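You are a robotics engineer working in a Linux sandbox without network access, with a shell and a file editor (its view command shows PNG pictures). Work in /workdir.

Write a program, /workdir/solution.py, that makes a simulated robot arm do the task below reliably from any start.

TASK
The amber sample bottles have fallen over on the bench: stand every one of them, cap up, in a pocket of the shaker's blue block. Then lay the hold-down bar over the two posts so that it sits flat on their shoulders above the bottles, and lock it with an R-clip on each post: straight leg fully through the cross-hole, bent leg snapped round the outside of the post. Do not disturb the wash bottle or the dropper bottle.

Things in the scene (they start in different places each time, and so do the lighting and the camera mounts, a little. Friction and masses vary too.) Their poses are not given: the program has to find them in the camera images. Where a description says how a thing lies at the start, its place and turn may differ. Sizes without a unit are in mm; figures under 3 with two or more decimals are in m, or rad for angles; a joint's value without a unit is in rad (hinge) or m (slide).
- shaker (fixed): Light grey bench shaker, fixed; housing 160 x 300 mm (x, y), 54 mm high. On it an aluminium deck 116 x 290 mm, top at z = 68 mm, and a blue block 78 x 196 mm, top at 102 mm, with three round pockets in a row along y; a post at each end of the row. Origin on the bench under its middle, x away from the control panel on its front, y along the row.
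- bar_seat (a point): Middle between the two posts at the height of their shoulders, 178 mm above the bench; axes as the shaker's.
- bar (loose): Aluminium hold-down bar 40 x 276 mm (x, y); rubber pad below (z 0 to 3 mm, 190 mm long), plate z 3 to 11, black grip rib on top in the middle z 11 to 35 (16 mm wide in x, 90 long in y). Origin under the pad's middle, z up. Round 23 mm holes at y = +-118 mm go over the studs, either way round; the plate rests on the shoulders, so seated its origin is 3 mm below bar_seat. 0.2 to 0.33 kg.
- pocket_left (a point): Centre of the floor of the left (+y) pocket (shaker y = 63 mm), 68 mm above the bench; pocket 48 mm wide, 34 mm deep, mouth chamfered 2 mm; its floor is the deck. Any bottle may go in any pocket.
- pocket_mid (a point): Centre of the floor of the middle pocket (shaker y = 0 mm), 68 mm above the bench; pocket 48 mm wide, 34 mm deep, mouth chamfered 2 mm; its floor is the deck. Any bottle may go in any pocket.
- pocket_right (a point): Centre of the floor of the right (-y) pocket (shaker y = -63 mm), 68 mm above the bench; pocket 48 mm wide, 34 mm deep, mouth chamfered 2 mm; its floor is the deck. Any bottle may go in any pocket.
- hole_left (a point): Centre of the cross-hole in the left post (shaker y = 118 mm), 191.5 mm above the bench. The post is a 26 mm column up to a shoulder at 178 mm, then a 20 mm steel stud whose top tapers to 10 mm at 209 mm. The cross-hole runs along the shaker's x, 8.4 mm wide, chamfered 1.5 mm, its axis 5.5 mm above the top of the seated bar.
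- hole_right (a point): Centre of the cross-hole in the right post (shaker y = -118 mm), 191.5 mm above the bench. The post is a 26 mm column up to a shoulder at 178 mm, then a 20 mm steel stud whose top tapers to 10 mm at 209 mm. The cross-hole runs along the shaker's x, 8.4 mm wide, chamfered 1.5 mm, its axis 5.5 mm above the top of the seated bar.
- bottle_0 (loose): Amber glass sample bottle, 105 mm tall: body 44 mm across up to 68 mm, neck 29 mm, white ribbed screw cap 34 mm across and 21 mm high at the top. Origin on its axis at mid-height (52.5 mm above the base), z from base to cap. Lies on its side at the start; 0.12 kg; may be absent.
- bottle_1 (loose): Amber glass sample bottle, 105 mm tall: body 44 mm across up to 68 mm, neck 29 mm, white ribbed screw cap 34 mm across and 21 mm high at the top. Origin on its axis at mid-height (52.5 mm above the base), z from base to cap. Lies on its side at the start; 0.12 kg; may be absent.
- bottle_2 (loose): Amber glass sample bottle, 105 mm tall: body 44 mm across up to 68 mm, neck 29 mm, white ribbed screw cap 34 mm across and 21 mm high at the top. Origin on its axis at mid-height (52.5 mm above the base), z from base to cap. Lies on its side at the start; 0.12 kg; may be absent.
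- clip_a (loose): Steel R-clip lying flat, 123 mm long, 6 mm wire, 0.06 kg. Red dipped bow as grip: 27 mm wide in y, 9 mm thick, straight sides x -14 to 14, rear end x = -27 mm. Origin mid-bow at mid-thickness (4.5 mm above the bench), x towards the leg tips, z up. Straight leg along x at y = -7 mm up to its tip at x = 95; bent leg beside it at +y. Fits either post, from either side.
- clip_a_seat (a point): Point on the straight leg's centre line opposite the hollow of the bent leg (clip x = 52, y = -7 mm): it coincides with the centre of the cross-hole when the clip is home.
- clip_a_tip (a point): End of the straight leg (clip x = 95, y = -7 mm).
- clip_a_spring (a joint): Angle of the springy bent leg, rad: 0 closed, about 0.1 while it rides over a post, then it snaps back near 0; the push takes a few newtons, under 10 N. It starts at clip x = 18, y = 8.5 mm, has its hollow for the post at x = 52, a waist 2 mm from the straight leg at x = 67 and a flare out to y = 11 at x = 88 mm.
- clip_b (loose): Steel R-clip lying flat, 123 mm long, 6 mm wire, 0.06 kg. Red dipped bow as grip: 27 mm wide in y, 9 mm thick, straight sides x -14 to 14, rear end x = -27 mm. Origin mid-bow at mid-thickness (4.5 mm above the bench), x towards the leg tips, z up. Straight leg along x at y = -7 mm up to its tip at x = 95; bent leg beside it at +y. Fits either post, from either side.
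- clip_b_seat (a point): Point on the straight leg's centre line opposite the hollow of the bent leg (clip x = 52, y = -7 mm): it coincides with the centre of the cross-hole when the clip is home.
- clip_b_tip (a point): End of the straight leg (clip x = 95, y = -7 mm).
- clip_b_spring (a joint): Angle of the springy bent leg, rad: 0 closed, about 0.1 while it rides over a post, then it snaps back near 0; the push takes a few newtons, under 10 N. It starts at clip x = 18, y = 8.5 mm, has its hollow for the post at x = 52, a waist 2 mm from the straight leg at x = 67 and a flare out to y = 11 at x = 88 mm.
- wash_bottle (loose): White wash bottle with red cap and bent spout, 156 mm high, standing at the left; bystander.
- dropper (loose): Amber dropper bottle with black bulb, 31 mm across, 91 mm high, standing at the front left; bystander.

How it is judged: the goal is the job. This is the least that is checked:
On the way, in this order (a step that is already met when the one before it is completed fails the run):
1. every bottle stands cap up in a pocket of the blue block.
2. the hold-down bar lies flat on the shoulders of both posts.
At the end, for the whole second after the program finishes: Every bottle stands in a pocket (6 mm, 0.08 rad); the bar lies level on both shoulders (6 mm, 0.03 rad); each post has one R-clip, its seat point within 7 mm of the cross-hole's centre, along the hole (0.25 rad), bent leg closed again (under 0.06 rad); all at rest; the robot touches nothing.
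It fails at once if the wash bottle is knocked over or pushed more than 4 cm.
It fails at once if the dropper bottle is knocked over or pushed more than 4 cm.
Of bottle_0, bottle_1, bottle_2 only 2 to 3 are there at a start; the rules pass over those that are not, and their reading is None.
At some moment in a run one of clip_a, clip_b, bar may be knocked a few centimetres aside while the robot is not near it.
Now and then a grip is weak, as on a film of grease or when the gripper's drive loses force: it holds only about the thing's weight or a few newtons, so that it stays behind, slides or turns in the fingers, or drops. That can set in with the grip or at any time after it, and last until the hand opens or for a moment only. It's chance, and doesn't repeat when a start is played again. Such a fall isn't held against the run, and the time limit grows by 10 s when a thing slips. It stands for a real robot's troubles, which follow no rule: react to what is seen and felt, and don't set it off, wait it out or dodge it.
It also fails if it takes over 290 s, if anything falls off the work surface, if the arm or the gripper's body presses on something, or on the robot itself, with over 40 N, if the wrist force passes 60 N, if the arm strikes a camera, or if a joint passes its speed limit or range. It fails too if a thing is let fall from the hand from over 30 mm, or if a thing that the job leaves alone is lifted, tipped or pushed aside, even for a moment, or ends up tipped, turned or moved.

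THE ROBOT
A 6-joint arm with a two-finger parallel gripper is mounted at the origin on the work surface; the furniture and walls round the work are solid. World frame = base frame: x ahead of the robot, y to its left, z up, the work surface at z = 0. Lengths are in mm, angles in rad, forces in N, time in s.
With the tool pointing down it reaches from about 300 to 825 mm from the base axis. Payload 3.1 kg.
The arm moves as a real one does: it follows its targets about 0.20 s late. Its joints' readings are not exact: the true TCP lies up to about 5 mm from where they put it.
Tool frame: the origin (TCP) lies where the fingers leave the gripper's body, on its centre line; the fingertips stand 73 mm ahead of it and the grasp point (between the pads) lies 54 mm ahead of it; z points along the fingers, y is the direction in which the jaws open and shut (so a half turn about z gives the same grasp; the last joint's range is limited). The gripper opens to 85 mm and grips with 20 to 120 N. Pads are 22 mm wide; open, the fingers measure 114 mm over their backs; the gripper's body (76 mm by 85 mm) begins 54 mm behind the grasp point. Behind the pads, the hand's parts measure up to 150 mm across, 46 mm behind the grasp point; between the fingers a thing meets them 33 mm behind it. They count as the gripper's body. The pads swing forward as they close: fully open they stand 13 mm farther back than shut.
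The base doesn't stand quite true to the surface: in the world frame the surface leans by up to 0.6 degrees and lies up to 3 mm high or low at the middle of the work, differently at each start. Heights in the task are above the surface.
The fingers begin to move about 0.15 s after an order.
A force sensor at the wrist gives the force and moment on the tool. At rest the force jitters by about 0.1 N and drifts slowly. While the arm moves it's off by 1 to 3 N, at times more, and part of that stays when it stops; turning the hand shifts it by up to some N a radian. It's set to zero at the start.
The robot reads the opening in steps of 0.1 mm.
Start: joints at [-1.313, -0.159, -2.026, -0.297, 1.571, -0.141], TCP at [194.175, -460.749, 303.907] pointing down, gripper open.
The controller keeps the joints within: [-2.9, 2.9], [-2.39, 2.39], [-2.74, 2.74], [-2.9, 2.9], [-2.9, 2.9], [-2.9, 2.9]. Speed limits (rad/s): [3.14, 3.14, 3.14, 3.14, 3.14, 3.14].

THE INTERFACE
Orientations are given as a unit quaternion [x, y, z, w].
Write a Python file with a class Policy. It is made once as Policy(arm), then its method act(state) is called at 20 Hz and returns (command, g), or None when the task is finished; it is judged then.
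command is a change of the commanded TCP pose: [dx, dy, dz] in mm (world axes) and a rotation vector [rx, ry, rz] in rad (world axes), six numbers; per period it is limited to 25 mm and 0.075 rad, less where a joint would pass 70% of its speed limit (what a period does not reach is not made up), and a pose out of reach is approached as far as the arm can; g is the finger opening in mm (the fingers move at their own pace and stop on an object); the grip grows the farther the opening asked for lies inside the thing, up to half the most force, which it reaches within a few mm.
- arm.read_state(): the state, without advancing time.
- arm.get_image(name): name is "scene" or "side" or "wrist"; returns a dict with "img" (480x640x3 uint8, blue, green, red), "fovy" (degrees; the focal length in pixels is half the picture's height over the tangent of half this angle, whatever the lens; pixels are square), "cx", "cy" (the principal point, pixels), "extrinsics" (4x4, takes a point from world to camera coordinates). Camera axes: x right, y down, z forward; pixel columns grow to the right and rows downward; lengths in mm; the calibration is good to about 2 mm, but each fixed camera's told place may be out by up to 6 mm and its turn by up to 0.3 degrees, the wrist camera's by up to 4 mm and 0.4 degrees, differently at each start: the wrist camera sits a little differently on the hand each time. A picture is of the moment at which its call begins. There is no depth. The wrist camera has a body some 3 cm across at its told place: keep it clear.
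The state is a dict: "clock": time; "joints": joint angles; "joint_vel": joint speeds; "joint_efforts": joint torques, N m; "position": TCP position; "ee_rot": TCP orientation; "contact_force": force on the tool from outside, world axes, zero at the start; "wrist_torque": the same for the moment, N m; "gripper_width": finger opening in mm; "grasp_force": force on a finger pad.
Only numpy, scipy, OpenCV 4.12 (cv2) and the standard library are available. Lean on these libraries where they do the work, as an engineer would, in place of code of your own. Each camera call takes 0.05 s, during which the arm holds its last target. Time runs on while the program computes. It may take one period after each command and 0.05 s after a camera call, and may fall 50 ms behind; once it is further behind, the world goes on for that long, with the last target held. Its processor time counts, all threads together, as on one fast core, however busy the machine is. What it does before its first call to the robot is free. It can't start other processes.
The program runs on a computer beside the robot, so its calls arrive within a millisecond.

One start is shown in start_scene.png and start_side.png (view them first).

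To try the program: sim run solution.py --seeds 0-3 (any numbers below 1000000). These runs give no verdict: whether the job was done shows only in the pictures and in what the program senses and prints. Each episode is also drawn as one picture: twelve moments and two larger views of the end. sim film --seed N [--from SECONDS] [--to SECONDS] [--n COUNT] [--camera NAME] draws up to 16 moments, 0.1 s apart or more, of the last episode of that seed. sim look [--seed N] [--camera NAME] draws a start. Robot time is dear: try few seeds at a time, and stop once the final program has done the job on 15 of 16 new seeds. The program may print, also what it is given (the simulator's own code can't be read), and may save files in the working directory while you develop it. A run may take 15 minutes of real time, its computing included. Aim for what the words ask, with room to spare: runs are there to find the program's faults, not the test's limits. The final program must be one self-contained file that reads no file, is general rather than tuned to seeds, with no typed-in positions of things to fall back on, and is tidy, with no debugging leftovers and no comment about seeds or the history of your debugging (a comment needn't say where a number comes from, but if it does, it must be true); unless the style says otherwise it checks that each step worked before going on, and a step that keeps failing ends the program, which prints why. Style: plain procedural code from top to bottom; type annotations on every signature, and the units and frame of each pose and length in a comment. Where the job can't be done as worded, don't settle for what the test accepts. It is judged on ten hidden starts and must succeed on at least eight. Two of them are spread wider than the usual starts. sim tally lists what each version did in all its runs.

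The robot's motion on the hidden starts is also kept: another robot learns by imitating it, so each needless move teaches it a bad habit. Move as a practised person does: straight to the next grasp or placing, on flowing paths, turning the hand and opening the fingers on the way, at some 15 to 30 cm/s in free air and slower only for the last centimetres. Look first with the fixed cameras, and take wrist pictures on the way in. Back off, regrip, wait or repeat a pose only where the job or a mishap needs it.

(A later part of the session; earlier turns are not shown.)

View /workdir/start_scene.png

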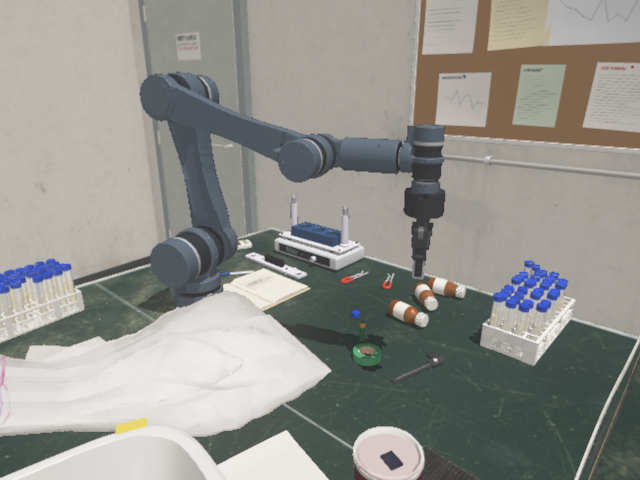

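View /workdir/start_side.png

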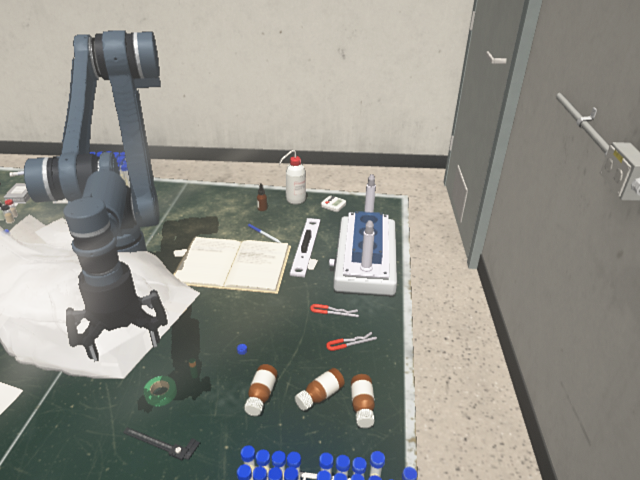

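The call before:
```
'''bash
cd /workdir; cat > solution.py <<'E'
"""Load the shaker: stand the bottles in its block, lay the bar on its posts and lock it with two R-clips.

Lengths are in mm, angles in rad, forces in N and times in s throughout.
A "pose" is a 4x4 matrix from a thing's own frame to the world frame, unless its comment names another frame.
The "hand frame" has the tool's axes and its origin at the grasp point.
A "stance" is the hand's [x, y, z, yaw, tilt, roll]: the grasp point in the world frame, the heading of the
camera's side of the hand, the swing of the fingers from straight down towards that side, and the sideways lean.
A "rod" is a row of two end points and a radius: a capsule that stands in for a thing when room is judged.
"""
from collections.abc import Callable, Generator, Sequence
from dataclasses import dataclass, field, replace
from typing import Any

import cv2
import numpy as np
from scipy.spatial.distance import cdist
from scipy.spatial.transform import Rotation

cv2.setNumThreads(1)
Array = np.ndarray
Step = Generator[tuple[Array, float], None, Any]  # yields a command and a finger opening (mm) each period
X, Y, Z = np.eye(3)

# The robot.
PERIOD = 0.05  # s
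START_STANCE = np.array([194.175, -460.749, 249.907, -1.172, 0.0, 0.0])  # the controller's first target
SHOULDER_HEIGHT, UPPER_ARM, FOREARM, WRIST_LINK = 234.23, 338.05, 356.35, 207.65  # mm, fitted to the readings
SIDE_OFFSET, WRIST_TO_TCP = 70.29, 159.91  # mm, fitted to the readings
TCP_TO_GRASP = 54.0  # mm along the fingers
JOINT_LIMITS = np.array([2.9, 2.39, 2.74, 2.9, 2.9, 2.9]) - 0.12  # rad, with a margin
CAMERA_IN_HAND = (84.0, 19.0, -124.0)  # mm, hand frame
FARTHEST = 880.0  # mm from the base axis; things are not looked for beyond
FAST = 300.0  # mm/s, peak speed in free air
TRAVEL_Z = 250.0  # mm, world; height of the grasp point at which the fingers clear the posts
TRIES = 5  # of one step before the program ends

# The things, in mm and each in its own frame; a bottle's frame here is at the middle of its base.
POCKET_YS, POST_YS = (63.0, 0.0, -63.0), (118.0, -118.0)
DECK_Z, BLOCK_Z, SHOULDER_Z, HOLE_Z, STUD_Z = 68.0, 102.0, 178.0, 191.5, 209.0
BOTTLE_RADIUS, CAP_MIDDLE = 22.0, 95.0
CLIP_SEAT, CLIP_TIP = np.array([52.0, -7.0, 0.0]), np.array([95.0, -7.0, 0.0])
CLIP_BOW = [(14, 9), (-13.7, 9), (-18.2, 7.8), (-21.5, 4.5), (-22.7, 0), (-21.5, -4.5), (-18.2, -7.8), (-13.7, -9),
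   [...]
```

    shoulder = np.arctan2(radial, rise) - np.arctan2(FOREARM * np.sin(bend), UPPER_ARM + FOREARM * cos)
    joints = [base, shoulder, -bend, pitch - shoulder - bend, np.arccos(-hand[:3, 2] @ left),
              np.arctan2(-link @ hand[:3, 1], link @ hand[:3, 0])]
    return np.array(joints), np.array([fourth, wrist])


def rods_of(shape: Shape, pose: Array) -> Array:
    """A shape's rods (mm) in the frame that its pose is given in."""
    rods = np.asarray(shape.rods, float)
    return np.c_[carry_points(pose, rods[:, :3]), carry_points(pose, rods[:, 3:6]), rods[:, 6]]


def finger_balls(opening: float) -> Array:
    """Rows of centre and radius (mm, hand frame) that fill the fingers and their links at an opening (mm)."""
    y, tip = opening / 2, fingertip_reach(opening)
    one = np.array([(7, y + 4, tip - 4, 4), (7, y + 4, tip - 14, 4), (7, y + 4, tip - 25, 4), (0, y + 8, tip - 14, 7),
                    (3, y + 9, tip - 28, 8), (13, y + 7.5, tip - 45, 7), (7, y + 25.5, tip - 51, 7),
                    (7, 0.65 * y + 40, tip - 76, 8), (7, 61, -85, 8)])
    return np.vstack([one * (sx, sy, 1, 1) for sx in (1, -1) for sy in (1, -1)])


def room_at(stance: Array, balls: Array, rods: Array) -> float:
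    """Least room (mm) in a stance between rods (world) and the hand, camera, wrist or balls (hand frame).

    The bench counts for all but the balls. A stance that the arm can't take has much less than none."""
    hand = hand_pose(stance)
    joints, (fourth, wrist) = solve_arm(hand)
    if not np.all(np.abs(joints) < JOINT_LIMITS):
        return -100.0
    body = [(*CAMERA_IN_HAND, 28), (0, 0, -92, 43), (0, 0, -125, 43), (0, 0, -165, 50), (0, 0, -214, 50)]
    parts = np.vstack([balls, body])
    centres = np.vstack([carry_points(hand, parts[:, :3]), (fourth + wrist) / 2, fourth])
    radii = np.r_[parts[:, 3], 50, 75]
    spans, offsets = rods[:, 3:6] - rods[:, :3], centres[:, None] - rods[:, :3]
    shares = np.clip(np.sum(offsets * spans, axis=-1) / np.sum(spans ** 2, axis=-1), 0, 1)
    gaps = np.linalg.norm(offsets - shares[..., None] * spans, axis=-1) - rods[:, 6] - radii[:, None]
    return float(min(gaps.min(), (centres[:, 2] - radii)[len(balls):].min() - 10))


# ================================================================ motion
# Smooth strokes, each a change of stance, are added up; one that starts before the last has ended rounds the corner.

Stroke = tuple[Array, float, float]  # change of stance, duration (s), end time (s)


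@dataclass
class Grip:
    shape: Shape
    held: Array  # pose of the thing in the hand frame
    taken: Array  # stance in which it was gripped


@dataclass
class Robot:
    arm: Any
    state: dict[str, Any] = field(default_factory=dict)
    stance: Array = field(default_factory=START_STANCE.copy)  # as last commanded
    goal: Array = field(default_factory=START_STANCE.copy)  # stance in which the strokes under way end
    strokes: list[Stroke] = field(default_factory=list)
    time: float = 0.0  # s on the strokes' clock
    opening: float = 85.0  # mm, as ordered
    grip: Grip | None = None
    told_mount: Array | None = None  # pose of the wrist camera in the hand frame, as told
    mount: Array | None = None  # the same as measured


def hand_now(robot: Robot) -> Array:
    """Pose of the hand frame by the joints' readings."""
    hand = np.eye(4)
    hand[:3, :3] = Rotation.from_quat(robot.state["ee_rot"]).as_matrix()
    hand[:3, 3] = robot.state["position"] + TCP_TO_GRASP * hand[:3, 2]
    return hand


def stance_at(goal: Array, strokes: Sequence[Stroke], time: float) -> Array:
    """Stance at a time (s) on the way to the goal stance."""
    stance = goal.copy()
    for change, duration, end in strokes:
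        left = min(max(end - time, 0.0) / duration, 1.0)
        stance -= change * left ** 2 * (3 - 2 * left)
    return stance


def time_left(robot: Robot) -> float:
    """Time (s) until the strokes under way have ended."""
    return max((end - robot.time for _, _, end in robot.strokes), default=0.0)


def halt(robot: Robot) -> None:
    robot.strokes, robot.goal = [], robot.stance.copy()


def tick(robot: Robot) -> Step:
    """One period of the strokes, slowed where the controller would cut it short; watches for bumps and drops."""
    before = hand_pose(robot.stance)
    joints, lapse = solve_arm(before)[0], PERIOD
    for _ in range(4):
        time = robot.time + lapse
        stance = stance_at(robot.goal, robot.strokes, time)
        after = hand_pose(stance)
        shift = after[:3, 3] - before[:3, 3] - TCP_TO_GRASP * (after[:3, 2] - before[:3, 2])  # mm, of the TCP
        turn = turn_between(before, after)
        load = np.nanmax([np.linalg.norm(shift) / 23, np.linalg.norm(turn) / 0.072,
                          *np.abs(solve_arm(after)[0] - joints) / 0.098])
        if load <= 1:
            break
        lapse /= 1.03 * load
    robot.time, robot.stance = time, stance
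    robot.strokes = [stroke for stroke in robot.strokes if stroke[2] > time]
    yield np.r_[shift, turn], robot.opening
    force = robot.state["contact_force"]
    if np.linalg.norm(force) > 32 and force @ shift < -15:
        robot.strokes, robot.goal = [], robot.stance.copy()
        start_stroke(robot, shifted(stance_of(hand_now(robot)), 8 * force / np.linalg.norm(force)), FAST)
        raise Mishap("the hand bumped into something")
    if robot.grip and robot.state["gripper_width"] < robot.grip.shape.width - 5.5:
        grip, robot.grip = robot.grip, None
        halt(robot)
        if np.linalg.norm(hand_now(robot)[:3, 3] - grip.taken[:3]) < 45:
            raise Mishap(f"the {grip.shape.name} stayed behind")
        raise Lost(f"the {grip.shape.name} slipped out of the fingers")


def stroke_to(robot: Robot, target: Array, speed: float) -> Stroke:
    """The stroke, starting now, from the present goal to a target stance at a peak speed (mm/s)."""
    change = target - robot.goal
    length, angle = np.linalg.norm(change[:3]), np.linalg.norm(change[3:])
    duration = max(1.5 * length / speed, 1.5 * angle / 1.45, np.sqrt(6 * length / 1500), np.sqrt(angle), 0.15)
    return change, duration, robot.time + duration


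def start_stroke(robot: Robot, target: Array, speed: float) -> None:
    """Sets off for a target stance at a peak speed (mm/s), on top of the strokes under way."""
    robot.strokes.append(stroke_to(robot, target, speed))
    robot.goal = target.copy()


def run_until(robot: Robot, lead: float) -> Step:
    """Goes on until the strokes have only `lead` (s) left."""
    while time_left(robot) > lead + 1e-6:
        yield from tick(robot)


def glide(robot: Robot, target: Array, speed: float = FAST, lead: float = 0.0) -> Step:
    """Moves to a stance, and returns `lead` (s) before the end so that the next move can flow out of this one."""
    start_stroke(robot, target, speed)
    yield from run_until(robot, lead)


def cut_corner(robot: Robot, target: Array, rods: Array, speed: float = FAST) -> Step:
    """Sets off for a stance as soon as the rounded corner leaves the hand and its load room among rods (world)."""
    balls = finger_balls(max(robot.opening, robot.state["gripper_width"]))
    if robot.grip:
        load = rods_of(robot.grip.shape, robot.grip.held)
        balls = np.vstack([balls] + [np.linspace(load[:, [0, 1, 2, 6]], load[:, 3:], 14).reshape(-1, 4)])
    wanted = min(12.0, *(room_at(stance, balls, rods) - 1 for stance in (robot.goal, target)))
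    while robot.strokes:
        strokes = robot.strokes + [stroke_to(robot, target, speed)]
        times = robot.time + time_left(robot) * np.linspace(0.3, 1, 6)
        if all(room_at(stance_at(target, strokes, time), balls, rods) > wanted for time in times):
            break
        yield from tick(robot)
    start_stroke(robot, target, speed)


def catch_up(robot: Robot, within: float, point: Sequence[float] = (0, 0, 0)) -> Step:
    """Goes on until a point (mm, hand frame) of the lagging hand is within a distance (mm) of where it is sent."""
    for _ in range(int(time_left(robot) / PERIOD) + 16):
        if np.linalg.norm(carry_points(hand_now(robot), point) - carry_points(hand_pose(robot.goal), point)) < within:
            return
        yield from tick(robot)


def feel_way(robot: Robot, target: Array, speed: float, limit: float, rest: Array, early: float = 0.6) -> Step:
    """Moves straight to a stance, yielding to side forces, until something resists with more than `limit` (N).

    `rest` is the wrist force without contact (N, world axes). Returns how far short (mm) the hand was stopped;
    0 if it comes within `early` (mm) unhindered."""
    way = (target[:3] - robot.goal[:3]) / np.linalg.norm(target[:3] - robot.goal[:3])
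    start_stroke(robot, target, speed)
    for _ in range(int(time_left(robot) / PERIOD) + 14):
        force, place = robot.state["contact_force"] - rest, hand_now(robot)[:3, 3]
        short, sideways = (robot.goal[:3] - place) @ way, force - way * (force @ way)
        size = np.linalg.norm(sideways)
        if -force @ way > limit or size > 20:
            halt(robot)
            robot.goal[:3] += way * ((place - robot.goal[:3]) @ way)
            yield from tick(robot)
            return max(short, 0.1)
        if short < early:
            return 0.0
        if size > 3:
            robot.goal[:3] += sideways * (size - 3) / size * 0.4 * PERIOD
        yield from tick(robot)
    return max(short, 0.1)


def close_on(robot: Robot, width: float) -> Step:
    """Grips a thing of a width (mm); returns whether the fingers hold it firmly."""
    robot.opening, widths = width - 8, []
    while len(widths) < 6 or (abs(widths[-1] - widths[-2]) > 0.25 and len(widths) < 30):
        yield from tick(robot)
        widths.append(robot.state["gripper_width"])
    return abs(widths[-1] + 1.5 - width) < 3 and robot.state["grasp_force"] > 25


def let_go(robot: Robot, opening: float) -> Step:
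    """Opens the fingers to a width (mm) and waits until they are nearly there."""
    robot.grip, robot.opening = None, opening
    for _ in range(20):
        if robot.state["gripper_width"] > opening - 8:
            return
        yield from tick(robot)


# ================================================================ looking

@dataclass
class Bench:
    shaker: Array  # pose
    rack: Array  # rods (world) round the racked test tubes
    loose: dict[str, list[Array]] = field(default_factory=dict)  # by name, poses of the things still to be fetched
    filled: list[float] = field(default_factory=list)  # y (mm, shaker frame) of the pockets that hold a bottle
    bar_seated: bool = False
    clipped: list[Array] = field(default_factory=list)  # poses of the clips that are home
    shaker_measured: bool = False  # by the wrist camera


def take_view(robot: Robot, name: str) -> View:
    """A picture: from the wrist with the measured mount and the fingers masked, from the others without haze."""
    shot = robot.arm.get_image(name)
    focal = 240 / np.tan(np.radians(shot["fovy"]) / 2)
    lens = np.array([[focal, 0, shot["cx"]], [0, focal, shot["cy"]], [0, 0, 1]])
    view = View(shot["img"], lens, np.linalg.inv(shot["extrinsics"]), np.zeros((480, 640), np.uint8))
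    if name != "wrist":
        haze = float(np.percentile(view.image[::4, ::4].min(axis=2), 1))
        return replace(view, image=cv2.subtract(view.image, (haze, haze, haze)))
    if robot.mount is None:
        return view
    view.hand = view.camera @ np.linalg.inv(robot.told_mount)
    view.camera = view.hand @ robot.mount
    y, tip = robot.state["gripper_width"] / 2, fingertip_reach(robot.state["gripper_width"])
    links = [box_corners((-21, 21), (s * (y - 3), s * (y + 38)), (tip - 38, tip - 70)) for s in (1, -1)]
    black = cv2.dilate(cv2.inRange(view.image, (0, 0, 0), (40, 40, 40)), np.ones((5, 5), np.uint8))
    view.hidden = masked(view, [carry_points(view.hand, link) for link in links]).hidden & black
    pads = [box_corners((-12, 12), (s * (y - 0.5), s * (y + 13)), (tip - 4, tip - 40)) for s in (1, -1)]
    return masked(view, [carry_points(view.hand, pad) for pad in pads])


def measure_mount(robot: Robot) -> None:
    """Finds how the wrist camera really sits on the hand from where it sees the finger pads."""
    view, hand, pads = take_view(robot, "wrist"), hand_now(robot), pad_edges(robot.state["gripper_width"])
    seen, share = best_of([fit(view, lambda eye: pads, hand @ pose_at(start), (3, 3, 3, 0.004, 0.004, 0.004),
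                               (10, 6, 3, 2)) for start in box_corners((-2.5, 2.5), (-1.5, 1.5), (0,))])
    robot.told_mount = np.linalg.inv(hand) @ view.camera
    robot.mount = np.linalg.inv(seen) @ view.camera if share > 0.6 else robot.told_mount


def survey(view: View, shape: Shape, yaws: Array, grid: float, least: float) -> list[tuple[Array, float]]:
    """Poses and edge shares of the things of a shape that a fixed camera sees resting on the bench within reach.

    They are tried at the yaws (rad) on a grid (mm), and the share `least` of their probes must match."""
    upward = np.abs(shape.rest[2, :3])
    spread = np.r_[15 * (1 - upward) + 0.01, 0.1 * upward + 1e-4]
    found = search(view, shape, pose_at((FARTHEST - 330, 0, 0)) @ shape.rest, yaws, grid, (330, 600), least)
    return [fit(view, shape.outline, pose, spread, (6, 4, 3, 2) if shape is SHAKER else (3, 2)) for pose in found]


def survey_loose(view: View, bench: Bench, shape: Shape) -> list[Array]:
    """Poses, surest first, of the bottles, the clips or the bar that a fixed camera sees lying on the bench."""
    view = masked(view, [carry_points(bench.shaker, box_corners((-70, 70), (-140, 140), (20, DECK_Z))),
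                         carry_points(bench.shaker, box_corners((-30, 30), (-100, 100), (DECK_Z, 175)))])
    if shape is BOTTLE:
        return [pose for pose, share in survey(view, BOTTLE, np.radians(np.arange(0, 360, 10)), 6, 0.85) if share > 0.45]
    if shape is CLIP:
        return [pose for pose, _ in survey(view, CLIP, np.radians(np.arange(0, 360, 4)), 3, 0.8)]
    pose, share = best_of(survey(view, BAR, np.radians(np.arange(-90, 90, 3)), 6, 0.8))
    return [pose] if share > 0.45 else []


def survey_rack(view: View) -> Array:
    """Upright rods (world) at the blue caps of racked test tubes; a single loose cap doesn't count."""
    caps = np.zeros((480, 640), np.uint8)
    caps[::2, ::2] = colour_match(view.image[::2, ::2], TUBE_CAP) > 0.5
    _, labels, stats, _ = cv2.connectedComponentsWithStats(cv2.dilate(caps, np.ones((11, 11), np.uint8)))
    rows, columns = np.nonzero(caps & (stats[labels, cv2.CC_STAT_AREA] > 1500))
    spots = np.unique(np.round(back_project(view, np.c_[columns, rows], TUBE_HEIGHT)[:, :2] / 20) * 20, axis=0)
    rods = [(x, y, 0, x, y, TUBE_HEIGHT - 10, 15) for x, y in spots if x > 0 and np.hypot(x, y) < FARTHEST]
    return np.reshape(rods, (-1, 7))


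def survey_bench(robot: Robot) -> Bench:
    """Finds the shaker, the rack and all loose things with the side camera."""
    view = take_view(robot, "side")
    shaker, share = best_of(survey(view, SHAKER, np.radians(np.arange(-60, 61, 4)), 7, 0.72))
    if share < 0.35:
        raise GiveUp("the shaker is not to be seen")
    bench = Bench(shaker, survey_rack(view))
    for shape, most in ((BOTTLE, len(POCKET_YS)), (BAR, 1), (CLIP, len(POST_YS))):
        bench.loose[shape.name] = survey_loose(view, bench, shape)[:most]
    return bench


def pocket_pose(bench: Bench, y: float) -> Array:
    """Pose of a bottle that stands in the pocket at y (mm, shaker frame)."""
    return bench.shaker @ pose_at((0, y, DECK_Z))


def seat_pose(bench: Bench) -> Array:
    """Pose of the seated bar."""
    return bench.shaker @ pose_at((0, 0, SHOULDER_Z - 3))


def solids_of(shape: Shape, pose: Array) -> list[Array]:
    """Corners (mm, world) of convex solids that cover a bottle, a clip or the bar at a pose."""
    if shape is BOTTLE:
        solids = [np.vstack([ring_points((0, 0, z), radius) for z in zs]) for radius, zs in ((24, (0, 72)), (19, (72, 106)))]
    elif shape is CLIP:
        solids = [box_corners((-28, 96), (-14, 15), (0,))]
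    else:
        solids = [box_corners((-22, 22), (-140, 140), (2, 12)), box_corners((-10, 10), (-47, 47), (11, 36))]
    return [carry_points(pose, solid) for solid in solids]


def measure_shaker(view: View, bench: Bench, grip: Grip) -> None:
    """Improves the shaker's pose from a wrist picture taken with a thing in the hand."""
    view = masked(view, solids_of(grip.shape, view.hand @ grip.held))
    if bench.shaker_measured:
        solids = [solid for y in bench.filled for solid in solids_of(BOTTLE, pocket_pose(bench, y))]
        solids += solids_of(BAR, seat_pose(bench)) if bench.bar_seated else []
        solids += [carry_points(bench.shaker, np.vstack([ring_points((0, y, z), 14) for z in (BLOCK_Z, STUD_Z)]))
                   for y in POST_YS]
        pose, share = fit(masked(view, solids), shaker_outline, bench.shaker, (1.5, 1.5, 0.5, 0.001, 0.001, 0.002), (9, 4, 2))
    else:
        pose, share = fit(view, shaker_outline, bench.shaker, (10, 15, 5, 0.004, 0.004, 0.04), (40, 24, 12, 6, 3, 2))
    if share > 0.5:
        bench.shaker, bench.shaker_measured = pose, True


def obstacles(bench: Bench) -> Array:
    """Rods (world) of everything known but the thing being fetched, which is not in the bench's lists."""
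    rods = [rods_of(SHAKER, bench.shaker), bench.rack]
    rods += [rods_of(shape, pose) for shape in (BOTTLE, BAR, CLIP) for pose in bench.loose[shape.name]]
    rods += [rods_of(BOTTLE, pocket_pose(bench, y)) for y in bench.filled]
    rods += [rods_of(BAR, seat_pose(bench))] if bench.bar_seated else []
    return np.vstack(rods + [rods_of(CLIP, pose) for pose in bench.clipped])


def measure_held(view: View, grip: Grip) -> bool:
    """Updates a thing's pose in the hand from a wrist picture; returns whether it has slipped there."""
    shape, expected = grip.shape, view.hand @ grip.held
    pose, share = fit(view, shape.outline, expected, shape.play, (6, 3, 2))
    if share < 0.62:
        pivots = np.radians(np.arange(-90, 91, 10)) if shape is not BAR else np.radians([-10, 0, 10])
        moves = [pose_at(Z * 12, 0, pivot) @ pose_at(Z * -12) for pivot in pivots]
        moves += [pose_at(slide) for slide in box_corners((-14, -7, 0, 7), (0,), (0, 7))]
        spread = np.multiply(shape.play, (3, 3, 3, 1, 1, 1)) + 0.08 * np.r_[0, 0, 0, np.abs(grip.held[1, :3])]
        other, other_share = best_of([fit(view, shape.outline, view.hand @ move @ grip.held, spread) for move in moves])
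        if other_share > share + 0.15:
            pose, share = other, other_share
    if share < 0.35:
        raise Mishap(f"the {shape.name} has slipped in the fingers")
    grip.held = np.linalg.inv(view.hand) @ pose
    ends = np.reshape(np.asarray(shape.rods)[:, :6], (-1, 3))
    return np.linalg.norm(carry_points(pose, ends) - carry_points(expected, ends), axis=1).max() > 5


# ================================================================ picking up and putting back

def travel(robot: Robot, bench: Bench, target: Array) -> Step:
    """Sets off for a stance: directly if it is close by, else in an arc over the posts."""
    rods = obstacles(bench)
    if np.linalg.norm(target[:2] - robot.goal[:2]) > 60 or np.linalg.norm(target[3:] - robot.goal[3:]) > 0.5:
        height = max(TRAVEL_Z + (robot.grip is not None) * 50, target[2], robot.goal[2])
        start_stroke(robot, raised(robot.goal, height), FAST)
        yield from run_until(robot, 0.6)
        yield from cut_corner(robot, raised(target, height), rods)
        yield from run_until(robot, max(0.45 * time_left(robot), 0.5))
    yield from cut_corner(robot, target, rods)


def take_hold(robot: Robot, shape: Shape, pose: Array, held: Array) -> Step:
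    """From just above it, grips the thing at a pose so that it sits at `held` (pose in the hand frame)."""
    if (yield from feel_way(robot, stance_for(pose, held), 90, 12, robot.state["contact_force"], 2.5)):
        yield from glide(robot, shifted(robot.goal, Z * 1.5))
    if not (yield from close_on(robot, shape.width)):
        raise Mishap(f"the fingers got no firm hold of the {shape.name}")
    robot.grip = Grip(shape, np.linalg.inv(hand_now(robot)) @ pose, robot.goal.copy())


def pick_up(robot: Robot, bench: Bench, shape: Shape, pose: Array, held: Array) -> Step:
    """Fetches the thing seen near a pose, looking again on the way in, and starts to lift it.

    `held` is the pose that it is to have in the hand frame."""
    upward, standoff = np.abs(pose[2, :3]), Z * (50 if shape is BOTTLE else 42)
    spread = np.r_[6, 6, 6, 0.08 * upward + (0.006 if abs(pose[2, 3] - shape.rest[2, 3]) < 12 else 0.05)]
    yaws = np.radians(np.arange(-42, 43, 3)) if shape is not BOTTLE or upward[2] < 0.8 else np.zeros(1)
    robot.opening = shape.width + 18
    yield from travel(robot, bench, shifted(stance_for(pose, held), standoff))
    yield from run_until(robot, 0.3)
    for last_chance in (False, True):
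        view, choices = take_view(robot, "wrist"), []
        for flip in (pose_at(), pose_at(roll=np.pi))[:2 if shape is CLIP else 1]:
            found = search(view, shape, pose @ flip, yaws, 4, (70, 70), 0.72)
            found.sort(key=lambda other: np.linalg.norm(other[:3, 3] - pose[:3, 3]))
            fits = (fit(view, shape.outline, other, spread) for other in found[:3])
            choices += [(*next((pair for pair in fits if pair[1] > 0.5), (pose, 0.0)), held @ flip)]
        seen, share, seen_held = max(choices, key=lambda choice: choice[1])
        if share:
            break
        if last_chance:
            raise Lost(f"the {shape.name} is not where it was seen")
        yield from catch_up(robot, 25)
    pose, held = seen, seen_held
    yield from glide(robot, shifted(stance_for(pose, held), standoff), lead=0.15)
    closer, share = fit(take_view(robot, "wrist"), shape.outline, pose, spread / 3, (8, 4, 2))
    pose = closer if share > 0.5 else pose
    yield from glide(robot, shifted(stance_for(pose, held), standoff * 0.6), 200, lead=0.25)
    yield from take_hold(robot, shape, pose, held)


def lift(robot: Robot, height: float) -> Step:
    """Starts to raise the grasp point to a height (mm, world) and makes sure that the thing comes along."""
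    start_stroke(robot, raised(robot.goal, height), FAST)
    while robot.stance[2] < min(robot.grip.taken[2] + 45, height - 1):
        yield from tick(robot)


def check_held(robot: Robot) -> View:
    """Takes a wrist picture, makes sure that the thing in the hand hasn't slipped, and returns the picture."""
    view = take_view(robot, "wrist")
    if measure_held(view, robot.grip):
        raise Mishap(f"the {robot.grip.shape.name} has slipped in the fingers")
    return view


def put_back(robot: Robot, bench: Bench) -> Step:
    """Lays the thing in the hand down where it was taken; one that hangs askew is drawn out flat on the way down."""
    taken = robot.grip.taken
    if np.linalg.norm(robot.goal[:2] - taken[:2]) > 50:
        middle = hand_pose(taken)[:3, :3] @ carry_points(robot.grip.held, robot.grip.shape.probes[:, :3].mean(axis=0))
        yield from travel(robot, bench, shifted(taken, np.r_[middle[:2], 110]))
        yield from catch_up(robot, 15)
    yield from feel_way(robot, taken, 90, 14, robot.state["contact_force"], 1.5)


# ================================================================ the bottles

def bottle_held(side: int, slant: float) -> Array:
    """Pose (hand frame) of a bottle gripped by its cap.

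    The fingers slant (rad) from square to it towards its base; the camera is on the cap's side (1) or not (-1)."""
    on_cap = np.array([CAP_MIDDLE, 0, BOTTLE_RADIUS + 1, 0 if side > 0 else np.pi, -side * slant, 0])
    return np.linalg.inv(hand_pose(on_cap) @ pose_at(Z * -7)) @ BOTTLE.rest


def upright_over(held: Array, yaw: float, base: Array) -> Array:
    """Stance, near a yaw (rad), that stands a bottle at `held` (pose in the hand frame) upright on the pose `base`."""
    axis = held[:3, 2]
    hand = hand_pose(np.array([0, 0, 0, yaw, np.arctan2(axis[0], -axis[2]), 0]))
    hand[:3, :3] = Rotation.from_rotvec(np.cross(hand[:3, :3] @ axis, base[:3, 2])).as_matrix() @ hand[:3, :3]
    hand[:3, 3] = base[:3, 3] - hand[:3, :3] @ held[:3, 3]
    return stance_of(hand)


def pocket_yaws(bench: Bench, pocket: float, held: Array) -> Array:
    """Rows of a yaw (rad) of the hand that stands a bottle at `held` (hand frame) in a pocket, and its room (mm)."""
    base, lean = pocket_pose(bench, pocket), held[0, 2]
    turns = np.arange(-180, 180, 15) if abs(lean) < 0.5 else np.arange(-50, 51, 10) + (0 if lean > 0 else 180)
    stances = [upright_over(held, heading(base[:3, 0]) + turn, base) for turn in np.radians(turns)]
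    balls, rods = finger_balls(42), obstacles(replace(bench, rack=bench.rack[:0]))
    return np.array([(stance[3], room_at(stance, balls, rods)) for stance in stances])


def plan_bottle(robot: Robot, bench: Bench, pocket: float) -> tuple[int, Array, Array, float]:
    """Chooses a bottle and a grip for room and little turning.

    Returns its number, its pose, its pose in the hand frame and the hand's yaw (rad) at the pocket."""
    bottles, balls, plans = bench.loose["bottle"], finger_balls(52), []
    others = [obstacles(replace(bench, loose={**bench.loose, "bottle": bottles[:i] + bottles[i + 1:]}))
              for i in range(len(bottles))]
    for side, slant, dislike in ((1, 40, 0.0), (1, 33, 0.3), (-1, 47, 0.0)):
        held = bottle_held(side, np.radians(slant))
        yaws, rooms = pocket_yaws(bench, pocket, held).T
        for index, bottle in enumerate(bottles):
            spins = np.radians(np.arange(0, 360, 30)) if bottle[2, 2] > 0.8 else [heading(-bottle[2, :2])]
            for pose in (bottle @ pose_at(yaw=spin) for spin in spins):
                grasp = stance_for(pose, held)
                room = room_at(grasp, balls, others[index])
                costs = abs(grasp[3] - robot.goal[3]) + np.abs(yaws - grasp[3]) + 0.6 * np.maximum(8 - rooms, 0)
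                best = costs.argmin()
                cost = costs[best] + dislike + 0.5 * max(10 - room, 0) - 0.01 * min(room, 25)
                plans.append((cost, min(room, rooms[best]), index, pose, held, yaws[best]))
    _, room, index, pose, held, yaw = min(plans, key=lambda plan: plan[0])
    if room < -15:
        raise GiveUp("there is no room for the hand at any bottle")
    return index, pose, held, yaw


def stands_in(view: View, bench: Bench, pocket: float) -> bool:
    """Whether a wrist picture shows a bottle standing in the pocket at y (mm, shaker frame)."""
    base = pocket_pose(bench, pocket)
    wall = carry_points(base, ring_points((0, 0, BLOCK_Z - DECK_Z), 60, 16))
    near = wall[(wall - base[:3, 3])[:, :2] @ (view.camera[:2, 3] - base[:2, 3]) > 0]
    pose, share = fit(masked(view, [near]), bottle_outline, base, (2, 2, 1.5, 0.02, 0.02, 1e-4), (10, 5, 3, 2))
    return share > 0.4 and np.linalg.norm(carry_points(pose, Z * CAP_MIDDLE) - carry_points(base, Z * CAP_MIDDLE)) < 8


def stand_bottle(robot: Robot, bench: Bench, pocket: float, pose: Array, held: Array, yaw: float) -> Step:
    """Stands the bottle at a pose in the pocket at y (mm, shaker frame), gripped and turned as planned."""
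    yield from pick_up(robot, bench, BOTTLE, pose, held)
    grip = robot.grip

    def base_at(x: float, y: float, z: float) -> Array:
        """Stance with the bottle upright and its base at a point (mm) from the pocket's floor, shaker axes."""
        return upright_over(grip.held, yaw, pocket_pose(bench, pocket) @ pose_at((x, y, z)))

    def look() -> None:
        nonlocal yaw
        view = take_view(robot, "wrist")
        if measure_held(view, grip):
            yaws, rooms = pocket_yaws(bench, pocket, grip.held).T
            if rooms.max() < 2:
                raise Mishap("the bottle has turned in the fingers")
            yaw = yaws[np.argmin(np.abs(yaws - yaw) + 0.6 * np.maximum(8 - rooms, 0))]
        measure_shaker(view, bench, grip)

    yield from lift(robot, grip.taken[2] + 100)
    yield from cut_corner(robot, base_at(-95, -25, 60), obstacles(bench))
    yield from run_until(robot, time_left(robot) - 0.15)
    check_held(robot)
    yield from run_until(robot, 0.35)
    look()
    yield from cut_corner(robot, base_at(0, 0, 54), obstacles(bench), 220)
    yield from run_until(robot, 0.1)
    look()
    if not bench.shaker_measured:
        raise Mishap("the block was not recognised from close by")
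    yield from glide(robot, base_at(0, 0, 46), 120)
    yield from catch_up(robot, 9)
    short = yield from feel_way(robot, base_at(0, 0, -1.5), 80, 5, robot.state["contact_force"], 1.0)
    if short > 7:
        yield from glide(robot, base_at(0, 0, 54), 120)
        raise Mishap("the bottle caught on the pocket's mouth")
    yield from let_go(robot, 43)
    yield from glide(robot, shifted(robot.goal, Z * 20 - 45 * hand_pose(robot.goal)[:3, 2]), 200, lead=0.1)
    if not stands_in(take_view(robot, "wrist"), bench, pocket):
        raise Lost("the bottle does not stand in its pocket")
    bench.filled.append(pocket)


# ================================================================ the bar

def plan_bar(robot: Robot, bench: Bench, pose: Array) -> tuple[Array, Array]:
    """The bar's pose, named the way round that is best to grip, and its pose in the hand frame."""
    held = np.linalg.inv(hand_pose(np.array([0, 0, 33, np.pi / 2, 0, 0])))
    ways = [pose, pose @ pose_at(yaw=np.pi)]
    grasps = [stance_for(way, held) for way in ways]
    costs = [abs(grasp[3] - robot.goal[3]) + max(5 - room_at(grasp, finger_balls(34), obstacles(bench)), 0)
             for grasp in grasps]
    return ways[int(np.argmin(costs))], held


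def lies_on_posts(view: View, bench: Bench) -> bool:
    """Whether a wrist picture shows the bar lying level on both shoulders."""
    seat = seat_pose(bench)
    pose, share = fit(view, bar_outline, seat, (2, 2, 3, 0.02, 0.005, 0.01), (10, 5, 3, 2))
    holes = box_corners((0,), POST_YS, (0,))
    return share > 0.5 and np.linalg.norm(carry_points(pose, holes) - carry_points(seat, holes), axis=1).max() < 6


def lay_bar(robot: Robot, bench: Bench, pose: Array) -> Step:
    """Fetches the bar at a pose by its rib and lays it over the studs on the posts' shoulders."""
    yield from pick_up(robot, bench, BAR, *plan_bar(robot, bench, pose))
    grip = robot.grip
    turn = 0 if (hand_now(robot) @ grip.held)[:3, 1] @ bench.shaker[:3, 1] > 0 else np.pi

    def over_seat(height: float) -> Array:
        """Stance with the bar at a height (mm) above its seat."""
        return stance_for(seat_pose(bench) @ pose_at(Z * height, turn), grip.held)

    yield from lift(robot, over_seat(55)[2])
    yield from run_until(robot, 0.7)
    check_held(robot)
    yield from cut_corner(robot, over_seat(52), obstacles(bench))
    yield from run_until(robot, 0.1)
    view = take_view(robot, "wrist")
    measure_held(view, grip)
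    measure_shaker(view, bench, grip)
    yield from glide(robot, over_seat(40), 120)
    yield from catch_up(robot, 9)
    short = yield from feel_way(robot, over_seat(-2), 60, 8, robot.state["contact_force"], 1.0)
    if short > 7:
        yield from glide(robot, over_seat(52), 120)
        raise Mishap("the bar caught on a stud")
    yield from let_go(robot, 34)
    yield from glide(robot, raised(robot.goal, TRAVEL_Z), lead=0.1)
    if not lies_on_posts(take_view(robot, "wrist"), bench):
        raise Lost("the bar does not lie on the shoulders")
    bench.bar_seated = True


# ================================================================ the clips

def clip_held(depth: float) -> Array:
    """Pose (hand frame) of a clip with its tip under the camera and its mid-plane `depth` (mm) behind the fingertips."""
    return pose_at((0, 0, fingertip_reach(CLIP.width - 2) - depth), roll=np.pi)


def plan_clip(bench: Bench, pose: Array) -> Array:
    """The pose (hand frame) in which to hold the clip at a pose: tip under the camera if the arm allows."""
    held = clip_held(2.8) @ pose_at(roll=0 if pose[2, 2] > 0 else np.pi)
    if room_at(stance_for(pose, held), finger_balls(45), obstacles(bench)) > -10:
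        return held
    return pose_at(yaw=np.pi) @ held


def clip_depth(bench: Bench, post: float, pose: Array) -> tuple[float, float]:
    """How far (mm) a clip at a pose has yet to go through the post at y (mm), and how far (mm) it is off the hole."""
    hole = carry_points(np.linalg.inv(pose) @ bench.shaker, (0, post, HOLE_Z)) - CLIP_SEAT
    return float(hole[0]), float(np.linalg.norm(hole[1:]))


def find_in_post(view: View, bench: Bench, post: float, home: Array) -> Array | None:
    """Pose of the clip that a wrist picture shows in the post at y (mm), at its pose `home` or short of it."""
    fits = []
    for short in (0, 8, 16, 24, 32, 40):
        guess = home @ pose_at(CLIP_SEAT, pitch=-0.05 * np.sign(home[2, 2])) @ pose_at(-CLIP_SEAT - short * X)
        fits.append(fit(view, clip_outline, guess, (4, 2, 3, 0.08, 0.04, 0.03)))
        if fits[-1][1] > 0.7:
            break
    pose, share = best_of(fits)
    return pose if share > 0.45 and clip_depth(bench, post, pose)[1] < 8 else None


def lock_post(robot: Robot, bench: Bench, post: float, pose: Array) -> Step:
    """Fetches the clip at a pose and pushes it home through the cross-hole of the post at y (mm, shaker frame)."""
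    yield from pick_up(robot, bench, CLIP, pose, plan_clip(bench, pose))
    grip, rods = robot.grip, obstacles(bench)
    lie = pose_at()  # of the clip at the post, shaker axes: so that the hand comes from above, camera ahead
    lie[:3, :3] = np.diag(np.sign(np.diag(grip.held[:3, :3])) * (1, -1, -1))
    through = CLIP_TIP[0] - CLIP_SEAT[0]

    def tip_pose(x: float, y: float = 0.0, z: float = 0.0) -> Array:
        """Pose of the clip with its tip at a point (mm) from the hole's centre: x onward, y along the row, z up."""
        return bench.shaker @ pose_at((0, post + y, HOLE_Z + z)) @ lie @ pose_at(x * X - CLIP_TIP)

    def tip_at(x: float, y: float = 0.0, z: float = 0.0) -> Array:
        return stance_for(tip_pose(x, y, z), grip.held)

    balls = np.linspace(*np.split(rods_of(CLIP, grip.held)[:, [0, 1, 2, 6, 3, 4, 5, 6]], 2, axis=1), 8).reshape(-1, 4)
    way = np.linspace(raised(grip.taken, tip_at(-50)[2]), tip_at(-50), 12)
    over = 6 if min(room_at(stance, balls, rods) for stance in way) > 15 else 42
    yield from lift(robot, tip_at(-50, 0, over)[2])
    yield from run_until(robot, 0.75)
    check_held(robot)
    yield from cut_corner(robot, tip_at(-50, 0, over), rods)
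    yield from run_until(robot, 0.45)
    yield from cut_corner(robot, tip_at(-42, 0, 4), rods, 150)
    yield from run_until(robot, 0.15)
    measure_shaker(take_view(robot, "wrist"), bench, grip)
    yield from glide(robot, tip_at(-16, 0, 1), 90)
    for miss_y, miss_z in ((0, 0), (0, 2.5), (0, -1.5), (2.5, 0), (-2.5, 0)):
        yield from catch_up(robot, 1.5, carry_points(grip.held, CLIP_TIP))
        measure_shaker(check_held(robot), bench, grip)
        rest = robot.state["contact_force"]
        yield from glide(robot, tip_at(-14, miss_y, miss_z), 30)
        if not (yield from feel_way(robot, tip_at(4, miss_y, miss_z), 35, 9, rest, 5)):
            break
        yield from glide(robot, tip_at(-16, 0, 1), 60)
    else:
        raise Mishap("the clip's tip does not find the hole")
    for _ in range(TRIES):
        robot.grip = None  # in the hole the clip can't drop, even if the pads slide off its bow
        yield from feel_way(robot, shifted(robot.goal, tip_at(through + 1)[:3] - robot.goal[:3]), 60, 22, rest, 1.5)
        yield from let_go(robot, 45)
        yield from glide(robot, shifted(robot.goal, Z * 35), lead=0.0)
        pose = find_in_post(take_view(robot, "wrist"), bench, post, tip_pose(through))
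        if pose is None:
            raise Lost("the clip is not in the post")
        if abs(clip_depth(bench, post, pose)[0]) < 4:
            bench.clipped.append(pose)
            return
        held = clip_held(8) @ lie
        yield from glide(robot, shifted(stance_for(pose, held), Z * 25), 150)
        try:
            yield from take_hold(robot, CLIP, pose, held)
            grip = robot.grip
        except Mishap:
            grip = Grip(CLIP, held, robot.goal)
    raise GiveUp("the clip does not snap home")


# ================================================================ mishaps

def look_down_for(robot: Robot, bench: Bench, shape: Shape, spot: Array) -> Step:
    """Looks down on a spot (mm, world x and y) for a fallen thing, however it lies; returns its pose or None."""
    yaw = heading(spot)
    yield from travel(robot, bench, np.array([*(spot + 40 * np.array([np.cos(yaw), np.sin(yaw)])), 300, yaw, 0, 0]))
    yield from catch_up(robot, 3)
    view = take_view(robot, "wrist")
    placed = [(BOTTLE, pocket_pose(bench, y)) for y in bench.filled] + [(CLIP, pose) for pose in bench.clipped]
    placed += [(shape, pose) for pose in bench.loose[shape.name]]
    view = masked(view, [solid for kind, pose in placed if kind is shape for solid in solids_of(kind, pose)])
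    slopes = {"bottle": (0, 0.4, -0.4, -0.9, -np.pi / 2), "clip": (0, 0.4, -0.4, 0.8, -0.8), "bar": (0, 0.3, -0.3)}
    fits = []
    for height in (0, 35, 70, 105, 140, 175):
        for slope in slopes[shape.name]:
            sloped = pose_at((*spot, height), roll=slope) if shape is BAR else pose_at((*spot, height), pitch=slope)
            for flip in (0, np.pi)[:2 if shape is CLIP else 1]:
                rest = sloped @ shape.rest @ pose_at(roll=flip)
                found = search(view, shape, rest, np.radians(np.arange(0, 360, 5)), 6 if shape is BAR else 4, (200, 200), 0.75)
                fits += [fit(view, shape.outline, pose, (20, 20, 20, 0.2, 0.2, 0.2), (12, 8, 6, 3, 2)) for pose in found[:1]]
    pose, share = best_of(fits)
    return pose if share > 0.55 else None


def find_again(robot: Robot, bench: Bench, shape: Shape, count: int) -> Step:
    """Looks until `count` loose things of a shape are known, with the fixed cameras and from above."""
    spot = hand_now(robot)[:2, 3]
    for aside in (False, True):
        if aside:
            yield from travel(robot, bench, START_STANCE)
        yield from catch_up(robot, 3)
        found = survey_loose(take_view(robot, "side"), bench, shape)[:count]
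        if len(found) == count:
            bench.loose[shape.name] = found
            return
        pose = None if aside else (yield from look_down_for(robot, bench, shape, spot))
        if pose is not None and len(bench.loose[shape.name]) == count - 1:
            bench.loose[shape.name].append(pose)
            return
    raise GiveUp(f"a {shape.name} is not to be found")


def recover(robot: Robot, bench: Bench, shape: Shape) -> Step:
    """Gets the hand empty and clear after a mishap; returns whether the thing should be back where it was taken."""
    yield from run_until(robot, 0.0) if robot.grip is None else ()
    back = True
    if robot.grip:
        halt(robot)
        try:
            yield from put_back(robot, bench)
        except Mishap as mishap:
            back = not isinstance(mishap, Lost)
            if robot.grip:
                raise GiveUp(f"the {shape.name} can't be put back: {mishap}") from mishap
    yield from let_go(robot, shape.width + 18)
    yield from glide(robot, shifted(robot.goal, Z * 60), lead=0.1)
    return back


# ================================================================ the job

def fetch_and_place(robot: Robot, bench: Bench, shape: Shape, place: float = 0.0) -> Step:
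    """Brings one thing of a shape to its pocket or post at y = `place` (mm, shaker frame), trying again if need be."""
    for _ in range(TRIES):
        loose = bench.loose[shape.name]
        if shape is BOTTLE:
            index, pose, held, yaw = plan_bottle(robot, bench, place)
            step = stand_bottle(robot, bench, place, pose, held, yaw)
        else:
            index = int(np.argmin([np.linalg.norm(other[:2, 3] - robot.goal[:2]) for other in loose]))
            pose = loose[index]
            step = lay_bar(robot, bench, pose) if shape is BAR else lock_post(robot, bench, place, pose)
        del loose[index]
        try:
            return (yield from step)
        except Mishap as mishap:
            print(f"At {robot.state['clock']:.1f} s {mishap}.")
            lost = isinstance(mishap, Lost)
        if (yield from recover(robot, bench, shape)) and not lost:
            loose.append(pose)
        else:
            yield from find_again(robot, bench, shape, len(loose) + 1)
    raise GiveUp(f"{TRIES} tries to place a {shape.name} have failed")


def do_job(robot: Robot) -> Step:
    measure_mount(robot)
    bench = survey_bench(robot)
    for pocket in POCKET_YS[-max(len(bench.loose["bottle"]), 2):]:
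        yield from fetch_and_place(robot, bench, BOTTLE, pocket)
    yield from fetch_and_place(robot, bench, BAR)
    for post in POST_YS:
        yield from fetch_and_place(robot, bench, CLIP, post)
    yield from catch_up(robot, 2)
    print("Done: the bottles stand in the block and the bar is locked on both posts.")


class Policy:
    def __init__(self, arm: Any) -> None:
        self.robot = Robot(arm)
        self.job = do_job(self.robot)

    def act(self, state: dict[str, Any]) -> tuple[Array, float] | None:
        self.robot.state = state
        try:
            return next(self.job, None)
        except (GiveUp, Mishap) as reason:
            print(f"Stopped: {reason}.")
            return None
E
sed -i 's/hand,wd=L/hand,wd=L/; s/h=np.linalg.inv(L\[.views.\]\[i\]\[6\])/h=np.linalg.inv(L["views"][i][6])/' rep.py; bash go.sh 0-1
```

```text
seed 0: ran (22.87 s, 0.17 s of it while the program computed)
  peaks (forces smoothed over 0.04 s; joint_speed as a share of its limit): {'wrist_N': 3.58, 'joint_speed': 0.31}
  printed:
    ID 09742
    At 3.7 s the bottle has slipped in the fingers.
    At 7.6 s the bottle has slipped in the fingers.
    At 11.6 s the bottle has slipped in the fingers.
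    At 15.5 s the bottle has slipped in the fingers.
    At 19.4 s the bottle has slipped in the fingers.
    Stopped: 5 tries to place a bottle have failed.
seed 1: ran (34.01 s, 0.81 s of it while the program computed)
  peaks (forces smoothed over 0.04 s; joint_speed as a share of its limit): {'wrist_N': 9.14, 'joint_speed': 0.58}
  printed:
    ID 1c637
    At 25.2 s the bar does not lie on the shoulders.
    Stopped: a bar is not to be found.
seed 0 drawn, picture: /workdir/pics/film_18_0.png
seed 1 drawn, picture: /workdir/pics/film_18_1.png
2 run
```

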